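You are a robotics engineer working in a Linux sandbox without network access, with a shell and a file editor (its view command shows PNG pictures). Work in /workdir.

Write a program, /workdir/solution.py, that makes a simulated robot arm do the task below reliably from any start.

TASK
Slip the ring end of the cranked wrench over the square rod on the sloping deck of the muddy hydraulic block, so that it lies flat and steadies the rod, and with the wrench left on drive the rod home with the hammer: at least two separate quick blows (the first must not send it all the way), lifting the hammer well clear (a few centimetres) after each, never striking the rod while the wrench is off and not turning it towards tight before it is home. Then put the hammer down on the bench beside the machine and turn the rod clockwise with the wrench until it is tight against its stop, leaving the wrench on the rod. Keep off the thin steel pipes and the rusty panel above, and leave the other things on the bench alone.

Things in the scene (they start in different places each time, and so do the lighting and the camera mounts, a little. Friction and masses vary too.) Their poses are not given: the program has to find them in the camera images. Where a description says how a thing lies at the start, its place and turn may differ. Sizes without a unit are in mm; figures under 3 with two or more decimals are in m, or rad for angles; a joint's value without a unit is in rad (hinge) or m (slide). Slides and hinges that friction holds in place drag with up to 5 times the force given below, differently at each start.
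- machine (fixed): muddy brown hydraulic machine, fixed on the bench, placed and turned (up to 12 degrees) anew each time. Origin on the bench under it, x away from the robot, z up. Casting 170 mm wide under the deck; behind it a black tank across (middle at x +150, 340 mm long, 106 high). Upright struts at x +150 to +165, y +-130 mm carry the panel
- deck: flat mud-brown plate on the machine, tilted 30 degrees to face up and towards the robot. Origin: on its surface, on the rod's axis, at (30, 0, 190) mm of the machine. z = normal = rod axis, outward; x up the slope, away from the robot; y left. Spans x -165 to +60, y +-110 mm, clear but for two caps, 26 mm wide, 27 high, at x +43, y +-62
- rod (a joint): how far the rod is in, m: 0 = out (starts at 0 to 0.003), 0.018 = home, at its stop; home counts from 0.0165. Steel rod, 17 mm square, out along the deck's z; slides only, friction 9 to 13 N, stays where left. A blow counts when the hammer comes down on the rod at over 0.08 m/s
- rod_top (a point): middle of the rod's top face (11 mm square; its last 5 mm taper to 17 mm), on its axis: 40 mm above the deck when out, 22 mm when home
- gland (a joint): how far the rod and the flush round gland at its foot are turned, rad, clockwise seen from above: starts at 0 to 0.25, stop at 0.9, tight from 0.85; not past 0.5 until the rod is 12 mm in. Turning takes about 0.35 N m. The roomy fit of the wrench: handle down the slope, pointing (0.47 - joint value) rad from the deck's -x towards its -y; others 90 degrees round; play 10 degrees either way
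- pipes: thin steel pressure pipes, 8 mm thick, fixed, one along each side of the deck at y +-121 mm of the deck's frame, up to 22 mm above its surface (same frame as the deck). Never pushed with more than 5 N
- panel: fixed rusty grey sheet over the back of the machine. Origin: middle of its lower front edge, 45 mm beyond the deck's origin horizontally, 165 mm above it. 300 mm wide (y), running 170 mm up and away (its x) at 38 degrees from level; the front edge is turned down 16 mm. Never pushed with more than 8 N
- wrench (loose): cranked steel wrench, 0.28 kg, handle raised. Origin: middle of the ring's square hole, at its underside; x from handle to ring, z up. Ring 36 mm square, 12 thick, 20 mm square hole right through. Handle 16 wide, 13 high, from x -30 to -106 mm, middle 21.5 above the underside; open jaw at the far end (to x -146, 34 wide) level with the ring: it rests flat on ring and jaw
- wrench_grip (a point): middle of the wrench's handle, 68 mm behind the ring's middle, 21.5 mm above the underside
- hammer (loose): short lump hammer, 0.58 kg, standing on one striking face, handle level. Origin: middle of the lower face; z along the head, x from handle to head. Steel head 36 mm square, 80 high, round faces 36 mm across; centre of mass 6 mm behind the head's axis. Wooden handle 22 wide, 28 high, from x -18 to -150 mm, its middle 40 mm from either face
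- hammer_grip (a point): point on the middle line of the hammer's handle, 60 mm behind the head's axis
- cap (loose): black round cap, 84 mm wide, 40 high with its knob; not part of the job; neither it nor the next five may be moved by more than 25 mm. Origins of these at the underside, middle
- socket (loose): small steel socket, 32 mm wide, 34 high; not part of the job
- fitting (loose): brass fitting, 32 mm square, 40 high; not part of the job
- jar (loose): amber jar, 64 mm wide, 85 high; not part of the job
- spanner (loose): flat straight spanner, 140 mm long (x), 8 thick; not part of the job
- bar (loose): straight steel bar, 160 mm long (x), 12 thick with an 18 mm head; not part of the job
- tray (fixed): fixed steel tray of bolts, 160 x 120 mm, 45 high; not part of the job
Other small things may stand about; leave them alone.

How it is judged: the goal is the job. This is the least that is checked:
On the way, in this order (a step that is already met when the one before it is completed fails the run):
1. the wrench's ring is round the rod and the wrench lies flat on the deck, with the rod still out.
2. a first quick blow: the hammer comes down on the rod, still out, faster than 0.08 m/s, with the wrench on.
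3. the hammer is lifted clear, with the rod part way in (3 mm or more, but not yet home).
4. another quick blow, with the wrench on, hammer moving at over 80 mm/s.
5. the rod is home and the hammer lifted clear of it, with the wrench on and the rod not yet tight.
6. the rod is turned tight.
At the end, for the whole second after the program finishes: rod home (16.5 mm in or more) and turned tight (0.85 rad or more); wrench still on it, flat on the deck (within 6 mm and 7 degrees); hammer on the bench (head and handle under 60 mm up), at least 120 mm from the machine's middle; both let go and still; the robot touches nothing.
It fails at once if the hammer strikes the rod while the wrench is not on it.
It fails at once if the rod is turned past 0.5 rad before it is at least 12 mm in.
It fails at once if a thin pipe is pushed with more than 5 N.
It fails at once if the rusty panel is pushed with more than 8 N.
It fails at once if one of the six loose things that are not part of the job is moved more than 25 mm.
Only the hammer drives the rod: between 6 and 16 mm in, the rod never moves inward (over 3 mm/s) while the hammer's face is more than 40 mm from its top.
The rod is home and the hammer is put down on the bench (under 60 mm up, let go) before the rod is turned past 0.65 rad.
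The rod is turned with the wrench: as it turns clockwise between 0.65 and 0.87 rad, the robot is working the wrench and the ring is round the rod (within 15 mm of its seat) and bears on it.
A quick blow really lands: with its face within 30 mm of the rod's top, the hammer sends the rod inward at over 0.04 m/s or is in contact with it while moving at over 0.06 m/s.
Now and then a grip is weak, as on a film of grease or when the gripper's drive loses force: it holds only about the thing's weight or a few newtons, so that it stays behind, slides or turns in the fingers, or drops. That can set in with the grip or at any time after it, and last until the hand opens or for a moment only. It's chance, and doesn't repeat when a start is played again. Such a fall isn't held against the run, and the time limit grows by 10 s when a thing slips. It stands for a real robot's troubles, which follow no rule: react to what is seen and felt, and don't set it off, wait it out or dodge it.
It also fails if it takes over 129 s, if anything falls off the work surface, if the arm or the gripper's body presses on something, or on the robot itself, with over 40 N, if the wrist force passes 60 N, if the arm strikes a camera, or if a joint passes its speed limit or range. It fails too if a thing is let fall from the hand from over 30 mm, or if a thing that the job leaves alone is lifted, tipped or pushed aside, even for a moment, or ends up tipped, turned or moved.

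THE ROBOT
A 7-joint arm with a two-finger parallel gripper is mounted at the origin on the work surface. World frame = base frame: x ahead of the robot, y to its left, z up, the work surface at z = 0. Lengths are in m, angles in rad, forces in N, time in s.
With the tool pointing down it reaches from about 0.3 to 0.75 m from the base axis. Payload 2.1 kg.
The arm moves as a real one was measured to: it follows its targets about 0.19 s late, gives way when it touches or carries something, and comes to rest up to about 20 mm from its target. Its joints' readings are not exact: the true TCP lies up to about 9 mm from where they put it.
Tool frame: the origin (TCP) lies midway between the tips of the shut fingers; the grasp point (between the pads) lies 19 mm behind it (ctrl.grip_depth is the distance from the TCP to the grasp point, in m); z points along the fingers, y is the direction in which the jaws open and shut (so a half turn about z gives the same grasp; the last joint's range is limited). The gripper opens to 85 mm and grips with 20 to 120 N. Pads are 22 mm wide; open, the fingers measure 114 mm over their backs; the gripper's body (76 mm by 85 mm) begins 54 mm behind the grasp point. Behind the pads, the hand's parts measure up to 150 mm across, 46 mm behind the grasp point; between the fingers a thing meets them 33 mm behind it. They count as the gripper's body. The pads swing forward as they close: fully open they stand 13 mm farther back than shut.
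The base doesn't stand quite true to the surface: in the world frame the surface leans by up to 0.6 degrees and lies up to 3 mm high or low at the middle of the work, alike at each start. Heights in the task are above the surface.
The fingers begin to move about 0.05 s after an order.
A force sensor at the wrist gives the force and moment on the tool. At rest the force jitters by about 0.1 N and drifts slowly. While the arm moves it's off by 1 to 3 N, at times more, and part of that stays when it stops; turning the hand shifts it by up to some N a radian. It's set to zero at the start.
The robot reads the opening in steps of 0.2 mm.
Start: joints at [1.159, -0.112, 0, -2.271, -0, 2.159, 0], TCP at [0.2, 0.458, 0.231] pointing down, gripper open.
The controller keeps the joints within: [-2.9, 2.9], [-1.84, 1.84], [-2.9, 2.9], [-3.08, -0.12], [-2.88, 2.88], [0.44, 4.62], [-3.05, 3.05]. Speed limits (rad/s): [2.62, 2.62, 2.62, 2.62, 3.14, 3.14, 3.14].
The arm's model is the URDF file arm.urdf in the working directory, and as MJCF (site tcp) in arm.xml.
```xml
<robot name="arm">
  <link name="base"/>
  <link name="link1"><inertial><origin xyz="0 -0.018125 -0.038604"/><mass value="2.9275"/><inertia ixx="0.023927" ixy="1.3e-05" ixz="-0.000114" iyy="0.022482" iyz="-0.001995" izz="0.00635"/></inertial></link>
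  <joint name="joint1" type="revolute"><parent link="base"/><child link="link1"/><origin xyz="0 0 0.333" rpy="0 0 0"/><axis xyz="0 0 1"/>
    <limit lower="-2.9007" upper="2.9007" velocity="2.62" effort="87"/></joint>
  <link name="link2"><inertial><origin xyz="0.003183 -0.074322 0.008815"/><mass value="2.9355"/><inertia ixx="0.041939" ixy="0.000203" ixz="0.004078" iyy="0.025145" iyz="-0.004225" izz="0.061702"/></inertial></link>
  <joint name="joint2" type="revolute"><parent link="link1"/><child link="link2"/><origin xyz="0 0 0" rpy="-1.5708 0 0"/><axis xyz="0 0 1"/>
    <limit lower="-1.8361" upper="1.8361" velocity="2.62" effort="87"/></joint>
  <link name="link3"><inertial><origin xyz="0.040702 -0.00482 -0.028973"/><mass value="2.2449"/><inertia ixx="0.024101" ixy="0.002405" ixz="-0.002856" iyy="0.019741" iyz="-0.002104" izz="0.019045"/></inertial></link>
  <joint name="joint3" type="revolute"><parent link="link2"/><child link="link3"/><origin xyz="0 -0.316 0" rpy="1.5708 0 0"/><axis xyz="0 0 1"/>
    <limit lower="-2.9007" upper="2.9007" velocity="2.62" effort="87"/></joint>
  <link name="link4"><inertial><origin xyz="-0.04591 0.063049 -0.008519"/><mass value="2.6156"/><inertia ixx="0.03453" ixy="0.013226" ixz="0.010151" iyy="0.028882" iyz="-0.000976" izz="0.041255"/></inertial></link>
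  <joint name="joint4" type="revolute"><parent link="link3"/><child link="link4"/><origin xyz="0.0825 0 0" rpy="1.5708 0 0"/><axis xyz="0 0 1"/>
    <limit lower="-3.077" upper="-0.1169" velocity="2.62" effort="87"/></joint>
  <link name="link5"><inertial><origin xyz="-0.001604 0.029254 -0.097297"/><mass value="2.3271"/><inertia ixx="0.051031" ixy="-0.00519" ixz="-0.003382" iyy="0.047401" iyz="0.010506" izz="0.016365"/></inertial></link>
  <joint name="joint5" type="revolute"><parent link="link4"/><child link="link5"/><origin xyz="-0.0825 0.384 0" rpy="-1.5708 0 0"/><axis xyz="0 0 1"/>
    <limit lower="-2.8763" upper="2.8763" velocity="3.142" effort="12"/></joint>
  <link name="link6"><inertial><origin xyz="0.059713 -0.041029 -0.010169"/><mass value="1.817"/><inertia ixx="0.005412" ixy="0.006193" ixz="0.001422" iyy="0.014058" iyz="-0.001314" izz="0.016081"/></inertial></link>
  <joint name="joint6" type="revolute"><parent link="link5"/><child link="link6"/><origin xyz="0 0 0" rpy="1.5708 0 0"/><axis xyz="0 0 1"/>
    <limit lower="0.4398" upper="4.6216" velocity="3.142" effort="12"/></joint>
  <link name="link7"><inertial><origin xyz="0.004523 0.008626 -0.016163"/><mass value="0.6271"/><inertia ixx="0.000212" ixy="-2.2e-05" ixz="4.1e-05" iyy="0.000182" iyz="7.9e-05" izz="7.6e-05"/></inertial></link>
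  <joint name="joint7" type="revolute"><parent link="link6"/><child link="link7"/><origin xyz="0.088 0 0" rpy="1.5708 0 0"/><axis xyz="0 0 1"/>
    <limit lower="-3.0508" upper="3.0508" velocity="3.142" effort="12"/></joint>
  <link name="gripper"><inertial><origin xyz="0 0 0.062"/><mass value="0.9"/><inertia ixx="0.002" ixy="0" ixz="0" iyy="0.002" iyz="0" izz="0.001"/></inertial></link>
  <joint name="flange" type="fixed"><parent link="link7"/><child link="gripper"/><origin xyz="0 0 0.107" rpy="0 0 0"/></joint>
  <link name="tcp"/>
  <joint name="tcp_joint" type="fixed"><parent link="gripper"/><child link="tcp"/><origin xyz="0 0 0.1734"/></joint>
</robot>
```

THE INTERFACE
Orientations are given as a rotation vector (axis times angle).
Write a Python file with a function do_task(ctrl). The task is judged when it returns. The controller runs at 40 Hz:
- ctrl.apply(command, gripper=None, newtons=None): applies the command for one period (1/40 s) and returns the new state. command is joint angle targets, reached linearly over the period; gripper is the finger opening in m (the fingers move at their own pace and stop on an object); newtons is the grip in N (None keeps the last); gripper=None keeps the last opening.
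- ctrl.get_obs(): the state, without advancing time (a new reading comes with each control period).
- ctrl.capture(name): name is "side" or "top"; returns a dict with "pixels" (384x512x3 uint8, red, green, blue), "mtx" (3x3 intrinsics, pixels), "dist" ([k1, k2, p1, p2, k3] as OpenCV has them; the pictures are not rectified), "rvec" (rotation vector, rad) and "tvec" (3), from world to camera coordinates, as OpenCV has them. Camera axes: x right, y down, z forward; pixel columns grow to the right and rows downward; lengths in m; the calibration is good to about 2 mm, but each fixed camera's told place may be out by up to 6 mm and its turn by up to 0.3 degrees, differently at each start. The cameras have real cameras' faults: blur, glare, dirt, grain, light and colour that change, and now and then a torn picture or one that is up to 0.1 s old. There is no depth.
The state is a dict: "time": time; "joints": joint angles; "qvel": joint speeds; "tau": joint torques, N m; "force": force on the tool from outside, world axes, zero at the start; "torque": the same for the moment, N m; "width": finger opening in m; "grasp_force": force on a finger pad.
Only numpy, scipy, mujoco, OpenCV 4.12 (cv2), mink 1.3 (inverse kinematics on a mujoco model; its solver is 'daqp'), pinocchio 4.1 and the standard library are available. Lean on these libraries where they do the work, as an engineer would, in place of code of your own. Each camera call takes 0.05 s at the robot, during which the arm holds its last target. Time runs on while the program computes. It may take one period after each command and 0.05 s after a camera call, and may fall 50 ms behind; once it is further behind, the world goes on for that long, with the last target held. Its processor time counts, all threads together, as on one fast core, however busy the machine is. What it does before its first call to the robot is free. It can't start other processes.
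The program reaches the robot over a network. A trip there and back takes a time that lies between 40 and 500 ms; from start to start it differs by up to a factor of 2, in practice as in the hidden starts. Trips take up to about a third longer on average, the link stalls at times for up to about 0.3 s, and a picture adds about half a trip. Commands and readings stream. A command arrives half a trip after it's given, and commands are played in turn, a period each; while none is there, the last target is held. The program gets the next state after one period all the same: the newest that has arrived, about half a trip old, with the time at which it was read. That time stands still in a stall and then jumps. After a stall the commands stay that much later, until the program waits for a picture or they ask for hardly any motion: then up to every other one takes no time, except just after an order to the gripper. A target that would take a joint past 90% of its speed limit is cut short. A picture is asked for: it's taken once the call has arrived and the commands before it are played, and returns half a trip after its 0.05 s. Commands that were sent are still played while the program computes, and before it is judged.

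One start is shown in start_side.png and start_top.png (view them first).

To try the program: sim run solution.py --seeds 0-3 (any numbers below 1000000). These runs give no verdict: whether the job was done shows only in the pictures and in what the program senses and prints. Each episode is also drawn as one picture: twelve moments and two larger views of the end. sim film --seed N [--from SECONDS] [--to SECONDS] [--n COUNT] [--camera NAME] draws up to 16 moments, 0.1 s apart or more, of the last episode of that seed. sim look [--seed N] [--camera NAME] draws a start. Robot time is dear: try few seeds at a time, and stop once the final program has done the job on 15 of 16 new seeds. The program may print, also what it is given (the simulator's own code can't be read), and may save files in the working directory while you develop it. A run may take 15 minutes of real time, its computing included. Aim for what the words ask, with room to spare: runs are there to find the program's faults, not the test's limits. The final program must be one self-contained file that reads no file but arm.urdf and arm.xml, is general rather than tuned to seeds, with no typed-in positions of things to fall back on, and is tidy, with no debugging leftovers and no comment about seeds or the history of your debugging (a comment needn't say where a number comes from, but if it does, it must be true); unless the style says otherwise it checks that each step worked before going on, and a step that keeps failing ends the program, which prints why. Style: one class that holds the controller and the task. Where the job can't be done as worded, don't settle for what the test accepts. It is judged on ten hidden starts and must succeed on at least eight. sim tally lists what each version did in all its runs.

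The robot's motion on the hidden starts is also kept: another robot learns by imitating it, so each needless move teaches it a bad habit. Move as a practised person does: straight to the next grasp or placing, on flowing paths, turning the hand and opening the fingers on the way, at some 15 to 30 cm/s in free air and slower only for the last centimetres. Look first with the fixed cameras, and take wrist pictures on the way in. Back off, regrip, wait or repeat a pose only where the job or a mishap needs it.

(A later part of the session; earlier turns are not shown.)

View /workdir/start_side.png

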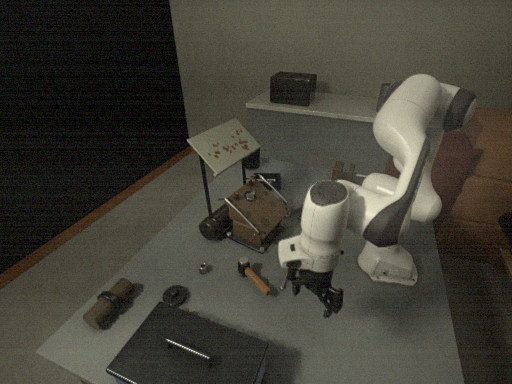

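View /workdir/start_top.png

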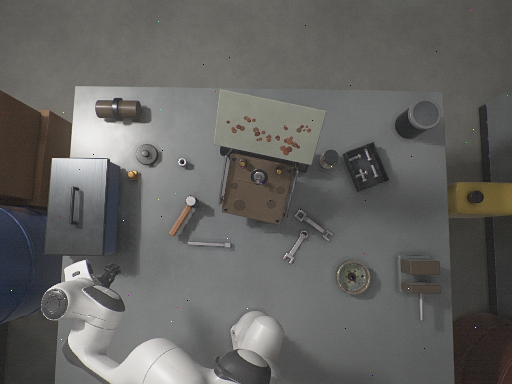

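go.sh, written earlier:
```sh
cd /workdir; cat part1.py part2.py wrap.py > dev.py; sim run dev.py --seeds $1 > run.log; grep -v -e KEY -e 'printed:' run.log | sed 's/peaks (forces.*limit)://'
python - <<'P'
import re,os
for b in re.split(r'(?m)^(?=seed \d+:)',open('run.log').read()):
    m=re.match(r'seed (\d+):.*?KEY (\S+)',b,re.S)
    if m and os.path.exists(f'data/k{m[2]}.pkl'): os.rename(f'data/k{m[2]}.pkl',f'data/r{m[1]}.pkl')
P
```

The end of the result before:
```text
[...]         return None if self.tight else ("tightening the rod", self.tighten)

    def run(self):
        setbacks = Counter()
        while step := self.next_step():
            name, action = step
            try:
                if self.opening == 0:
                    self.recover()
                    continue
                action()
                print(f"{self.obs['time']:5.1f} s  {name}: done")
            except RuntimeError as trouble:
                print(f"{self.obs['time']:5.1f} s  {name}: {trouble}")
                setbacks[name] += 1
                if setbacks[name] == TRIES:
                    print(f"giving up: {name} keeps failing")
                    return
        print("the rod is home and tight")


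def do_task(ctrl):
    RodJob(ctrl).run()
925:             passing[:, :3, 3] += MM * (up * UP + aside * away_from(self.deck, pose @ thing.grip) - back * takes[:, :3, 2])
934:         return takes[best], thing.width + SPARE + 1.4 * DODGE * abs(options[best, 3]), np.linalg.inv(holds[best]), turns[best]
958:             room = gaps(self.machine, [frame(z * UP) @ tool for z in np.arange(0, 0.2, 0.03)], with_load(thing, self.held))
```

```bash
cd /workdir && cat -n part2.py
```

```bash
cd /workdir && cat -n part1.py; cat go.sh; cat wrap.py; cat ed.py
```

```text
     1	
     2	
     3	# ------------------------------------------------------- grasps and paths
     4	
     5	DOWN = frame(x=np.pi)
     6	UP = np.array([0, 0, 1.0])
     7	TWIST_LIMIT = 2.93    # rad of the last joint that paths may use
     8	JOINT_SPEEDS = np.array([1.7, 1.7, 1.7, 1.7, 2.2, 2.2, 2.3])
     9	DODGE = 0.055         # m of sideways shift per rad of roll in a dodging grasp
    10	SPEED = 0.22          # m/s in free air
    11	# Ways round the machine, plainest first: (added length, extra height, arch, side step, its swerve).
    12	DETOURS = sorted((extra + arch + aside + 0.02 * abs(swerve), extra, arch, aside, swerve)
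    13	                 for extra, arch in ((0, 0.01), (0, 0.05), (0.06, 0.01), (0.06, 0.05), (0.12, 0.02))
    14	                 for aside, swerve in ((0, 0), (0.05, 0), (0.1, 0), (0.1, 0.8), (0.1, -0.8), (0.15, 0)))
    15	# Balls (x, y, z, radius) in the tool frame that cover the fingers, the hand and the wrist.
    16	HAND = np.array([(0, side * y, z, r) for side in (1, -1) for y, z, r in ((33, -14, 12), (42, -38, 16), (55, -68, 20))]
    17	                + [(0, 0, -100, 43), (0, 0, -125, 41), (0, 0, -150, 41), (0, 0, -180, 45),
    18	                   (0, 0, -215, 48), (45, 45, -200, 32), (0, 0, -280, 62), (0, 0, -330, 55)]) * MM
    19	
    20	# How each tool is handled.  grip: the tool frame in the thing's frame; pivot: the
    21	# middle of the pads' contact in the tool frame; slides: how far the grip may move
    22	# along the handle; bulk: points on the thing that must clear the machine.
    23	WRENCH_TOOL = SimpleNamespace(
    24	    name="wrench", model=WRENCH, width=0.016, mass=0.28, centre=np.array([-0.062, 0, 0.013]),
    25	    grip=frame((-0.068, 0, 0.007)) @ DOWN, pivot=np.array([0, 0, -0.0145]), slides=(-0.022, -0.011, 0, 0.011, 0.022),
    26	    hover=np.array([-0.028, 0.025, 0.062]), turns=(0.345, 0.345),
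    27	    bulk=lattice((-146, 18), (-18, 18), (0, 0), 25))
    28	HAMMER_TOOL = SimpleNamespace(
    29	    name="hammer", model=HAMMER, width=0.022, mass=0.58, centre=np.array([-0.006, 0, 0.04]),
    30	    grip=frame((-0.054, 0, 0.022)) @ DOWN, pivot=np.array([0, 0, -0.018]), slides=(-0.054, -0.036, -0.018, 0),
    31	    hover=np.array([0.003, 0, 0.085]), turns=(0.15, 0.65),
    32	    bulk=np.vstack([lattice((-18, 18), (-18, 18), (0, 80), 40), lattice((-150, -30), (-11, 11), (26, 54), 30)]))
    33	
    34	
    35	def grasp(thing, slide=0.0, lean=0.0, flip=0, dodge=0.0):
    36	    """The tool in the thing's frame.
    37	
    38	    It may slide and lean back along the handle, be half turned, or dodge to one side by
    39	    rolling and shifting; the closing fingers then draw the thing into line.
    40	    """
    41	    rise = frame((0, 0, 0.008 * abs(lean) + 0.025 * abs(dodge)))
    42	    turned = frame(thing.pivot + (slide, DODGE * dodge, 0), x=dodge, y=lean, z=np.pi * flip)
    43	    return rise @ thing.grip @ turned @ frame(-thing.pivot)
    44	
    45	
    46	def gaps(machine, poses, balls=HAND):
    47	    """For each tool pose, the least distance from the balls to the machine's boxes."""
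    48	    poses = np.reshape(poses, (-1, 4, 4))
    49	    centres = poses[:, None, :3, 3] + balls[:, :3] @ poses[:, :3, :3].transpose(0, 2, 1)
    50	    distances = []
    51	    for pose, extents in machine:
    52	        local = (centres - pose[:3, 3]) @ pose[:3, :3]
    53	        distances.append(np.linalg.norm(local - np.clip(local, *np.transpose(extents) * MM), axis=2))
    54	    return (np.min(distances, axis=0) - balls[:, 3]).min(1)
    55	
    56	
    57	def with_load(thing, held):
    58	    """The hand's balls and those of the thing in it."""
    59	    return np.vstack([HAND, np.pad(carry(held, thing.bulk), ((0, 0), (0, 1)), constant_values=0.004)])
    60	
    61	
    62	def away_from(deck, pose):
    63	    """The level direction from the nearest part of the deck to the pose."""
    64	    x, y, _ = between(deck @ frame(y=np.pi / 6), pose)[:3, 3]
    65	    away = (pose[:3, 3] - carry(deck, (max(x, -0.13), np.clip(y, -0.07, 0.07), 0))) * (1, 1, 0)
    66	    return away / (np.linalg.norm(away) + 1e-9)
    67	
    68	
    69	def strain(poses):
    70	    """For each tool pose, how much too near the shoulder, or too far from it, the wrist would be."""
    71	    poses = np.reshape(poses, (-1, 4, 4))
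    72	    flange = poses[:, :3, 3] - 0.2804 * poses[:, :3, 2] - 0.333 * UP
    73	    along = np.sum(flange * poses[:, :3, 2], axis=1)
    74	    distance = np.hypot(along, np.linalg.norm(np.cross(flange, poses[:, :3, 2]), axis=1) - 0.088)
    75	    return np.maximum(0.24 - distance, 0) + np.maximum(distance - 0.69, 0)
    76	
    77	
    78	def twist(poses):
    79	    """For each tool pose, roughly the angle of the last joint."""
    80	    poses = np.reshape(poses, (-1, 4, 4))
    81	    return wrap(np.arctan2(poses[:, 1, 3], poses[:, 0, 3]) - np.arctan2(poses[:, 1, 0], poses[:, 0, 0]))
    82	
    83	
    84	def to_numbers(pose):
    85	    """A tool pose as position, lean (x, y) and turn, the turn within half a turn of the arm's bearing."""
    86	    axis = np.array([pose[1, 2], -pose[0, 2], 0])
    87	    lean = axis / np.sinc(np.arccos(np.clip(-pose[2, 2], -1, 1)) / np.pi)
    88	    turn = heading(cv2.Rodrigues(-lean)[0] @ pose[:3, :3])
    89	    bearing = np.arctan2(pose[1, 3], pose[0, 3])
    90	    return np.r_[pose[:3, 3], lean[:2], bearing + wrap(turn - bearing)]
    91	
    92	
    93	def to_poses(numbers):
    94	    poses = np.tile(np.eye(4), (len(numbers), 1, 1))
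    95	    lean = Rotation.from_rotvec(numbers[:, 3:] * (1, 1, 0))
    96	    poses[:, :3, :3] = (lean * Rotation.from_rotvec(numbers[:, 3:] * UP)).as_matrix()
    97	    poses[:, :3, 3] = numbers[:, :3]
    98	    return poses @ DOWN
    99	
   100	
   101	def ease(share):
   102	    share = np.clip(share, 0, 1)
   103	    return share ** 3 * (10 - 15 * share + 6 * share ** 2)
   104	
   105	
   106	def flow(poses, speeds, overlap=0.55):
   107	    """One pose per period along legs that start before the last has ended, which rounds the corners."""
   108	    knots = np.array([to_numbers(pose) for pose in poses])
   109	    bearings = np.arctan2(knots[:, 1], knots[:, 0])
   110	    knots[1:, 5] = np.clip(knots[:, 5], bearings - TWIST_LIMIT, bearings + TWIST_LIMIT)[1:]
   111	    legs = np.diff(knots, axis=0)
   112	    twists = np.abs(np.diff(knots[:, 5] - bearings))
   113	    spans = 0.3 + np.max([np.linalg.norm(legs[:, :3], axis=1) / speeds, twists / 1.25,
   114	                          np.linalg.norm(legs[:, 3:5], axis=1) / 0.6], axis=0)
   115	    starts = np.r_[0, np.cumsum(spans[:-1] - overlap * np.minimum(spans[:-1], spans[1:]))]
   116	    times = np.arange(DT, starts[-1] + spans[-1] + DT, DT)
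   117	    return to_poses(knots[0] + ease((times[:, None] - starts) / spans) @ legs)
   118	
   119	
   120	def stroke(length, speed, start, stop):
   121	    """Shares of a length, one per period, run at an even speed reached in start s and lost in stop s."""
   122	    span = length / speed + (start + stop) / 2
   123	    times = np.arange(DT / 2, span, DT)
   124	    travel = np.cumsum(np.minimum(1, np.minimum(times / start, (span - times) / stop)))
   125	    return travel / travel[-1]
   126	
   127	
   128	# ----------------------------------------------------------------- the job
   129	
   130	# The arm's springs and dampers (in joint space and at the flange) and its joints'
   131	# steady drag and dry friction in N m, identified from motions in free air.
   132	JOINT_SPRINGS = np.diag([40, 30, 50, 25, 35, 25, 10.0])
   133	JOINT_DAMPERS = np.diag([4, 6, 5, 5, 3, 2, 1.0])
   134	FLANGE_SPRINGS = np.diag([400, 400, 400, 15, 15, 15.0])
   135	FLANGE_DAMPERS = np.diag([37, 37, 37, 2, 2, 2.0])
   136	DRAG = np.array([-0.27, -1.15, 0.63, 1.25, -0.14, 0.04, -0.01])
   137	FRICTION = np.array([0.92, 0.92, 0.70, 0.88, 0.80, 0.66, 0.52])
   138	# True joint angles less their readings, fitted to pictures of the hand at work.
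   139	JOINT_BIAS = np.array([1.3, 3.8, 5.1, 0.9, 16.3, -3.5, -16.9]) * 1e-3
   140	
   141	GRIP = 120                          # N
   142	FIRM = 55                           # N on a pad: any less is a weak grip
   143	SPARE = 0.032                       # the fingers open this much wider than a handle
   144	ROD_OUT, ROD_HOME = 0.040, 0.022    # the rod's top above the deck
   145	STOP_TURN = -0.67                   # the wrench's turn on the deck as the rod meets its stop, under no torque
   146	RING_GIVE, ARM_GIVE = 0.16, 0.045   # rad per N m that the ring yields on the rod, and the arm behind its aim
   147	JAW_DIP = 0.02                      # tilt per rad of turn that keeps the wrench's jaw down, under the pipe
   148	TRIES = 5
   149	
   150	
   151	class RodJob:
   152	    """The controller and the task.  A step that goes wrong raises RuntimeError."""
   153	
   154	    def __init__(self, ctrl):
   155	        self.ctrl = ctrl
   156	        self.model = mujoco.MjModel.from_xml_path("arm.xml")
   157	        self.range = self.model.jnt_range.T + [[0.05], [-0.05]]
   158	        self.model.jnt_range = self.range.T
   159	        self.model.jnt_limited[6] = False   # the last joint is clipped after solving, lest the arm swing to help it
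   160	        self.data = mujoco.MjData(self.model)
   161	        self.arm = mink.Configuration(self.model)
   162	        self.tool_task = mink.FrameTask("tcp", "site", 1.0, 0.3, lm_damping=1.0)
   163	        self.elbow_task = mink.PostureTask(self.model, [0, 0, 0.02, 0, 0.02, 0, 0])
   164	        self.elbow_task.set_target(np.zeros(7))
   165	        self.limits = [mink.ConfigurationLimit(self.model)]
   166	        self.obs = ctrl.get_obs()
   167	        self.arm.update(self.obs["joints"] + JOINT_BIAS)
   168	        self.start = self.aim = self.tool()
   169	        self.command, self.springs = self.obs["joints"], JOINT_SPRINGS
   170	        self.speed, self.sliding = np.zeros(7), np.zeros(7)
   171	        self.opening = self.obs["width"]
   172	        self.load = self.felt_load = 0.0    # kg to hold up: wanted, and as faded in so far
   173	        self.thing = None                   # what the fingers are shut on
   174	        self.held = np.eye(4)               # its pose in the tool frame
   175	        self.taken_at = None                # the tool's pose when it was picked up
   176	        self.pitch = 0.0                    # how far it has turned in the fingers since
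   177	        self.weak = 0                       # periods of weak grip since it was last seen
   178	        self.places = {}                    # where the tools lie, while that is known
   179	        self.turn = 0.0                     # the turn on the deck at which the held thing is used
   180	        self.first_places = {}              # where they lay at the start
   181	        self.vacated = {}                   # where each tool was last picked up
   182	        self.tight = False
   183	        self.drag = 0.0
   184	        self.stiffness = 0.7
   185	        self.wrench_turn = None             # the wrench's turn once it is on the rod
   186	        self.rod_top, self.blows, self.home = ROD_OUT, 0, False
   187	        self.deck = self.normal = self.machine = None
   188	        self.deck_error = np.zeros(3)       # the hand as seen at the deck, less as the joints put it
   189	        self.shifts, self.empty = {}, {}
   190	
   191	    # ---- control
   192	
   193	    def tool(self):
   194	        """The tool's pose according to the joints."""
   195	        self.data.qpos[:] = self.obs["joints"] + JOINT_BIAS
   196	        mujoco.mj_forward(self.model, self.data)
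   197	        pose = frame(self.data.site("tcp").xpos)
   198	        pose[:3, :3] = self.data.site("tcp").xmat.reshape(3, 3)
   199	        return pose
   200	
   201	    def step(self, pose):
   202	        """One period towards the pose, the target led by just the spring stretch that the motion takes."""
   203	        self.aim = pose
   204	        before = self.arm.q
   205	        self.tool_task.set_target(mink.SE3.from_matrix(pose))
   206	        self.elbow_task.gain = min(0.02, 0.04 * np.linalg.norm(self.speed[[1, 3, 5]]))
   207	        for _ in range(2):
   208	            change = mink.solve_ik(self.arm, [self.tool_task, self.elbow_task], 1, "daqp", 2e-4, limits=self.limits)
   209	            self.arm.integrate_inplace(change, 1)
   210	        self.arm.update(np.clip(self.arm.q, *self.range))
   211	        speed = (self.arm.q - before) / DT
   212	        gain, self.speed = (speed - self.speed) / DT, speed
   213	        self.sliding = np.clip(self.sliding + np.clip(speed * DT / 3e-4, -0.4, 0.4), -1, 1)
   214	        self.felt_load += np.clip(self.load - self.felt_load, -0.06, 0.06)
   215	
   216	        data, hand = self.arm.data, self.model.body("gripper").id
   217	        flange, weight, torque = np.zeros((6, 7)), np.zeros((3, 7)), np.zeros(7)
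   218	        mujoco.mj_forward(self.model, data)
   219	        mujoco.mj_jacBody(self.model, data, flange[:3], flange[3:], hand)
   220	        centre = carry(pose @ self.held, self.thing.centre) if self.thing else pose[:3, 3].copy()
   221	        mujoco.mj_jac(self.model, data, weight, None, centre, hand)
   222	        mujoco.mj_mulM(self.model, data, torque, gain)
   223	        torque += self.felt_load * weight.T @ (9.81 * UP + weight @ gain)
   224	        torque += (JOINT_DAMPERS + flange.T @ FLANGE_DAMPERS @ flange) @ speed + DRAG + FRICTION * self.sliding
   225	        self.springs = JOINT_SPRINGS + flange.T @ FLANGE_SPRINGS @ flange
   226	        target = self.arm.q - JOINT_BIAS + np.linalg.solve(self.springs, torque)
   227	        self.command = np.clip(target, *(self.range + [[-0.025], [0.025]]))
   228	        self.obs = self.ctrl.apply(self.command, self.opening, GRIP)
   229	        self.weak += bool(self.thing) and self.obs["grasp_force"] < FIRM
   230	
   231	    def wait(self, done, seconds=1.5):
   232	        """Hold still until done() or the time is up; returns which."""
   233	        for _ in range(round(seconds / DT)):
   234	            self.step(self.aim)
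   235	            if done():
   236	                return True
   237	        return False
   238	
   239	    def settled(self):
   240	        """Whether the readings show the arm at rest under the latest command."""
   241	        self.tool()
   242	        pull = self.springs @ (self.command - self.obs["joints"]) + self.data.qfrc_bias
   243	        return np.abs(self.obs["qvel"]).max() < 0.015 and np.abs(pull - self.obs["tau"]).max() < 0.45
   244	
   245	    def follow(self, path, watch=True):
   246	        """Run along a path, easing off where a joint would go too fast.
   247	
   248	        If the grip on a carried thing weakens, brake and return False.
   249	        """
   250	        numbers = np.array([to_numbers(pose) for pose in (self.aim, *path)])
   251	        numbers[:, 5] = np.unwrap(numbers[:, 5])
< truncated lines 252-454 >
...       self.travel(goal)
   455	        self.shut(thing)
   456	        NOTE("grasp", dict(name=thing.name, pose=pose, opt=self.opt))#DBG
   457	        self.taken_at, self.grip, self.load = self.aim, np.linalg.inv(self.held), thing.mass
   458	        self.travel(self.over_deck(thing.hover))
   459	
   460	    def resting_place(self):
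   461	        """The tool pose that lays the carried thing where a tool lay before, for those places are free."""
   462	        thing = self.thing
   463	        options = [(self.taken_at, self.vacated[thing.name])]
   464	        if thing is HAMMER_TOOL:
   465	            spots = [self.vacated["wrench"] @ end for end in (frame((0.002, 0, 0)), frame((-0.13, 0, 0), z=np.pi))]
   466	            options += [(spot @ self.grip, spot) for spot in spots]
   467	
   468	        def cost(option):
   469	            tool, spot = option
   470	            room = gaps(self.machine, [frame(z * UP) @ tool for z in np.arange(0, 0.2, 0.03)], with_load(thing, self.held))
   471	            return (20 * max(0.035 - room.min(), 0) + 0.15 * abs(twist(tool)[0]) + 20 * strain(tool)[0]
   472	                    + 0.1 * abs(twist(tool) - twist(self.aim))[0] + np.linalg.norm((spot - self.aim)[:2, 3])
   473	                    + 2 * abs(tool[2, 1]) + (abs(twist(tool)[0]) > TWIST_LIMIT + 0.01))
   474	
   475	        tool, spot = min(options, key=cost) if self.weak < 2 else options[0]
   476	        return tool @ frame(thing.pivot, y=-np.clip(self.pitch, -0.7, 0.7)) @ frame(-thing.pivot), spot
   477	
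   478	    def put_down(self):
   479	        """Set the carried thing on the bench, and let go once the bench bears it."""
   480	        thing = self.thing
   481	        goal, spot = self.resting_place()
   482	        barely_lifted = np.linalg.norm((self.aim - self.taken_at)[:3, 3]) < 0.025
   483	        self.follow(self.route(goal, 0.14), watch=False)
   484	        self.load = 0.0
   485	        for depth in (0.002, 0.01, 0.02):
   486	            self.follow(flow([self.aim, frame(-depth * UP) @ goal], 0.1), watch=False)
   487	            self.wait(self.settled)
   488	            print("down", self.obs["force"].round(1), ((self.tool() - goal)[:3, 3] * 1e3).round(1))#DBG
   489	            if self.obs["force"][2] > -4 * thing.mass:
   490	                break
   491	        else:
   492	            raise RuntimeError(f"the {thing.name} does not meet the bench")
   493	        if barely_lifted or (self.weak < 2 and abs(self.pitch) < 0.5):
   494	            self.places[thing.name] = spot
   495	        self.let_go(thing)
   496	
   497	    def recover(self):
   498	        """After a setback: get the hand empty and open without dropping anything."""
   499	        if self.taken_at is not None and self.obs["width"] > self.thing.width - 0.008:
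   500	            self.put_down()
   501	        elif self.opening == 0:
   502	            self.let_go(self.thing or HAMMER_TOOL)
   503	
   504	    def relax(self):
   505	        """Stop pressing, so that the hand stays put when it opens."""
   506	        self.load = 0.0
   507	        self.follow(flow([self.aim, self.tool()], 0.1), watch=False)
   508	
   509	    # ---- the steps
   510	
   511	    def thread_ring(self):
   512	        """Sight the ring beside the rod and bring it over the rod's tip; False if it has to be sighted again."""
   513	        seen, _ = self.measure_held()
   514	        along = seen.pose[:3, 0]
   515	        self.deck_error = np.clip(seen.shift - along * (along @ seen.shift), -0.005, 0.005)
   516	        INJECT(self, "ring")#DBG
   517	        above, engaged, seated = (self.over_deck((0, 0, z)) for z in (0.052, 0.029, 0))
   518	        if gaps(self.machine, seated, HAND[6:])[0] < 0.015 or strain([above, seated]).max() > 0.03:
   519	            raise RuntimeError("the wrench has turned too far in the fingers")
   520	        hanging = self.obs["force"] @ self.normal
   521	
   522	        def threaded():
   523	            free = self.obs["force"] @ self.normal < hanging + 4
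   524	            return self.weak > 1 or (free and self.on_deck()[2, 3] < 0.0325)
   525	
   526	        return (self.follow(flow([self.aim, above, engaged], (0.08, 0.04), 0.35))
   527	                and (self.wait(threaded, 1.0) or self.feel_for_rod(threaded)) and self.weak <= 1)
   528	
   529	    def fit_wrench(self):
   530	        """Put the ring over the rod and lower the wrench onto the deck."""
   531	        self.fetch(WRENCH_TOOL)
   532	        for _ in range(3):
   533	            if self.thread_ring():
   534	                break
   535	            lifted = frame(max(0.056 - between(self.deck, self.aim @ self.held)[2, 3], 0) * self.normal) @ self.aim
   536	            self.follow(flow([self.aim, lifted, self.over_deck(WRENCH_TOOL.hover)], 0.1, 0.2), watch=False)
   537	        else:
   538	            raise RuntimeError("the ring does not go over the rod")
   539	        self.follow(flow([self.aim, frame(-0.032 * self.normal) @ self.aim], 0.04), watch=False)
   540	        self.wait(self.settled)
   541	        print("seat", (self.on_deck()[:3, 3] * 1e3).round(1), (self.obs["force"] @ self.deck[:3, :3]).round(1))#DBG
   542	        if self.on_deck()[2, 3] > 0.012:
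   543	            raise RuntimeError("the ring sticks on the rod")
   544	        self.relax()
   545	        if self.obs["width"] > WRENCH_TOOL.width - 0.008:
   546	            self.wrench_turn = self.turn
   547	        self.let_go(WRENCH_TOOL)
   548	
   549	    def feel_for_rod(self, threaded):
   550	        """Slide the ring over the rod's tip in a widening spiral, rocking it a little, until it drops."""
   551	        for share in np.linspace(0, 1, 280):
   552	            radius, angle = 0.012 * np.sqrt(share), 8 * np.pi * np.sqrt(share)
   553	            self.step(self.over_deck((radius * np.cos(angle), radius * np.sin(angle), 0.03), 0.08 * np.sin(40 * share)))
   554	            if threaded():
   555	                print("felt at", share, (self.on_deck()[:3, 3] * 1e3).round(1))#DBG
   556	                self.follow(flow([self.aim, self.over_deck((*self.on_deck()[:2, 3], 0.029))], 0.05), watch=False)
   557	                return True
   558	        return False
   559	
   560	    def strike(self, depth, speed):
   561	        """One blow that would end depth below the rod's top, and the lift after it.
   562	
   563	        Returns the face's lowest height and the peak force near it, or None if the readings missed that moment.
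   564	        """
   565	        start = to_numbers(self.aim)
   566	        travel = to_numbers(self.over_deck((*HAMMER_TOOL.hover[:2], self.rod_top - depth))) - start
   567	        down = to_poses(start + np.outer(stroke(np.linalg.norm(travel[:3]), speed, 0.2, 0.1), travel))
   568	        lifted = self.over_deck((*HAMMER_TOOL.hover[:2], self.rod_top + 0.042))
   569	        felt = []
   570	
   571	        def rebounded():
   572	            felt.append((self.obs["time"], self.on_deck()[2, 3], self.obs["force"] @ self.normal))
   573	            lowest = min(height for _, height, _ in felt)
   574	            return lowest < self.rod_top + 0.015 and felt[-1][1] > lowest + 0.008
   575	
   576	        for pose in [*down, *[down[-1]] * 2, *flow([down[-1], lifted], 0.15)]:
   577	            self.step(pose)
   578	            rebounded()
   579	        self.wait(rebounded, 1.0)
   580	        times, heights, forces = np.transpose(felt)
   581	        NOTE("blow", dict(felt=np.array(felt), depth=depth))#DBG
   582	        bottom = heights < heights.min() + 0.0035
   583	        peak = forces[bottom].max() - np.median(forces)
   584	        gap = np.diff(times)[bottom[1:] | bottom[:-1]].max()
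   585	        print("blow t%.1f to %.1f: %.1f %.0f N gap %.2f" % (self.obs["time"], (self.rod_top - depth) * 1e3, heights.min() * 1e3, peak, gap))#DBG
   586	        return heights.min(), peak, gap < 0.08
   587	
   588	    def aim_hammer(self):
   589	        """Sight the hammer over the rod, and make sure that the wrench is on."""
   590	        seen, side = self.measure_held()
   591	        self.wrench_turn = find_wrench_on_rod(side, self.deck, hand_parts(self.aim) + [carry(seen.pose, HAMMER.points)])
   592	        if self.wrench_turn is None:
   593	            raise RuntimeError("the wrench is not on the rod")
   594	        above, lowest = self.over_deck(HAMMER_TOOL.hover), self.over_deck((0, 0, ROD_HOME))
   595	        if abs(self.pitch) > 0.4 or gaps(self.machine, [above, lowest]).min() < 0.015 or strain(lowest)[0] > 0.035:
   596	            raise RuntimeError("the hammer has turned too far in the fingers")
   597	        if np.linalg.norm((above - self.aim)[:3]) > 0.008:
   598	            self.follow(flow([self.aim, above], 0.1), watch=False)
   599	
   600	    def drive_rod(self):
   601	        """Two measured blows, then longer ones until the rod is felt to meet its stop."""
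   602	        self.fetch(HAMMER_TOOL)
   603	        for count in range(10):
   604	            if count in (0, 5) or self.weak > 1:
   605	                self.aim_hammer()
   606	            self.check_grip()
   607	            depth, speed = ((0.009, 0.15), (0.011, 0.14), (0.013, 0.125))[min(self.blows, 2)]
   608	            lowest, peak, complete = self.strike(depth, speed)
   609	            self.blows += 1
   610	            if self.weak > 1:
   611	                continue
   612	            if self.blows == 1:
   613	                self.drag = peak
   614	            jarred = peak > max(1.7 * self.drag, 18)
   615	            stayed = complete and self.blows > 3 and peak > 12 and lowest > self.rod_top - 0.0007
   616	            self.rod_top = max(min(lowest, self.rod_top - (0 if complete else 0.4 * depth)), ROD_HOME - 0.006)
   617	            if self.blows > 2 and lowest < ROD_HOME + 0.009 and (jarred or stayed):
   618	                self.home = True
   619	                self.put_down()
   620	                return
   621	        raise RuntimeError("the rod does not go home")
   622	
   623	    def turn_to_stop(self, rod):
   624	        """Swing the held wrench clockwise until the torque rises, or the grip weakens.
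   625	
   626	        The ring gives a little on the rod, so the stop comes later the stiffer the rod is to turn.
   627	        """
   628	        turn, rate = heading(between(rod, self.aim @ self.held)), 0.0
   629	        unloaded = self.obs["torque"] @ self.aim[:3, 2]
   630	        felt = []
   631	
   632	        def torque(first, last):
   633	            return np.median([value for angle, value in felt if first > angle > last] or [self.stiffness])
   634	
   635	        while self.obs["grasp_force"] >= FIRM:
   636	            tool = self.tool()
   637	            reached = heading(between(rod, tool @ self.held))
   638	            felt.append((reached, unloaded - self.obs["torque"] @ tool[:3, 2]))
   639	            self.stiffness = torque(min(-0.2, felt[0][0] - 0.25), -0.7)
   640	            stop = STOP_TURN - RING_GIVE * self.stiffness
   641	            if reached < stop + 0.01 and min(value for _, value in felt[-2:]) > self.stiffness + 0.08:
   642	                self.tight = True
   643	                print("turn t%.1f %.3f aim %.3f run %.2f stop %.3f" % (self.obs["time"], reached, turn, self.stiffness, stop))#DBG
   644	                return
   645	            left = turn - stop + ARM_GIVE * self.stiffness
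   646	            if left < -0.14:
   647	                return
   648	            rate = min(rate + 2.4 * DT, 0.7, np.sqrt(1.6 * max(left, 0) + 0.055 ** 2))
   649	            turn -= rate * DT
   650	            self.step(rod @ frame(z=turn, y=JAW_DIP * min(turn, 0)) @ np.linalg.inv(self.held))
   651	
   652	    def tighten(self):
   653	        """Take the wrench by its handle again, turn the rod to its stop, and leave the wrench on it."""
   654	        rod = frame(-self.deck_error) @ self.deck
   655	        ends = np.array([rod @ frame(z=turn) for turn in (self.wrench_turn, -0.3, -0.8)])
   656	        grip = min((grasp(WRENCH_TOOL, -0.008, lean) for lean in (0, -0.12, -0.24, -0.36)),
   657	                   key=lambda option: strain(ends @ option).max())
   658	        self.opening = WRENCH_TOOL.width + SPARE + 0.006
   659	        self.travel(ends[0] @ grip, 0.12)
   660	        self.held = np.linalg.inv(grip)
   661	        for _ in range(TRIES):
   662	            self.shut(WRENCH_TOOL)
   663	            NOTE("turn", 0)#DBG
   664	            self.turn_to_stop(rod)
   665	            self.wait(self.settled)
   666	            self.relax()
   667	            self.let_go(WRENCH_TOOL)
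   668	            if self.tight or not self.weak:
   669	                break
   670	            print("the grip on the wrench weakened: gripping again")
   671	            self.wait(lambda: self.obs["width"] > WRENCH_TOOL.width + 0.02)
   672	        self.follow(flow([self.aim, frame(0.08 * self.normal) @ self.aim], 0.15))
   673	        self.wrench_turn = find_wrench_on_rod(*self.look("side"), self.deck, hand_parts(self.aim))
   674	        if self.wrench_turn is None:
   675	            raise RuntimeError("the wrench is not to be seen on the rod")
   676	        if not self.tight:
   677	            raise RuntimeError("the rod's stop was not felt")
   678	
   679	    def next_step(self):
   680	        """What is to be done next: its name and its function, or None when the job is done."""
   681	        if not self.first_places:
   682	            return "surveying the bench", self.survey
   683	        if self.wrench_turn is None:
   684	            if "wrench" not in self.places:
   685	                return "finding the wrench", lambda: self.look_again(WRENCH_TOOL)
   686	            return "fitting the wrench", self.fit_wrench
   687	        if "hammer" not in self.places:
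   688	            return "finding the hammer", lambda: self.look_again(HAMMER_TOOL)
   689	        if not self.home:
   690	            return "driving the rod", self.drive_rod
   691	        return None if self.tight else ("tightening the rod", self.tighten)
   692	
   693	    def run(self):
   694	        setbacks = Counter()
   695	        while step := self.next_step():
   696	            name, action = step
   697	            try:
   698	                if self.opening == 0:
   699	                    self.recover()
   700	                    continue
   701	                action()
   702	                print(f"{self.obs['time']:5.1f} s  {name}: done")
   703	            except RuntimeError as trouble:
   704	                print(f"{self.obs['time']:5.1f} s  {name}: {trouble}")
   705	                setbacks[name] += 1
   706	                if setbacks[name] == TRIES:
   707	                    print(f"giving up: {name} keeps failing")
   708	                    return
   709	        print("the rod is home and tight")
   710	
   711	
   712	def do_task(ctrl):
   713	    RodJob(ctrl).run()
```

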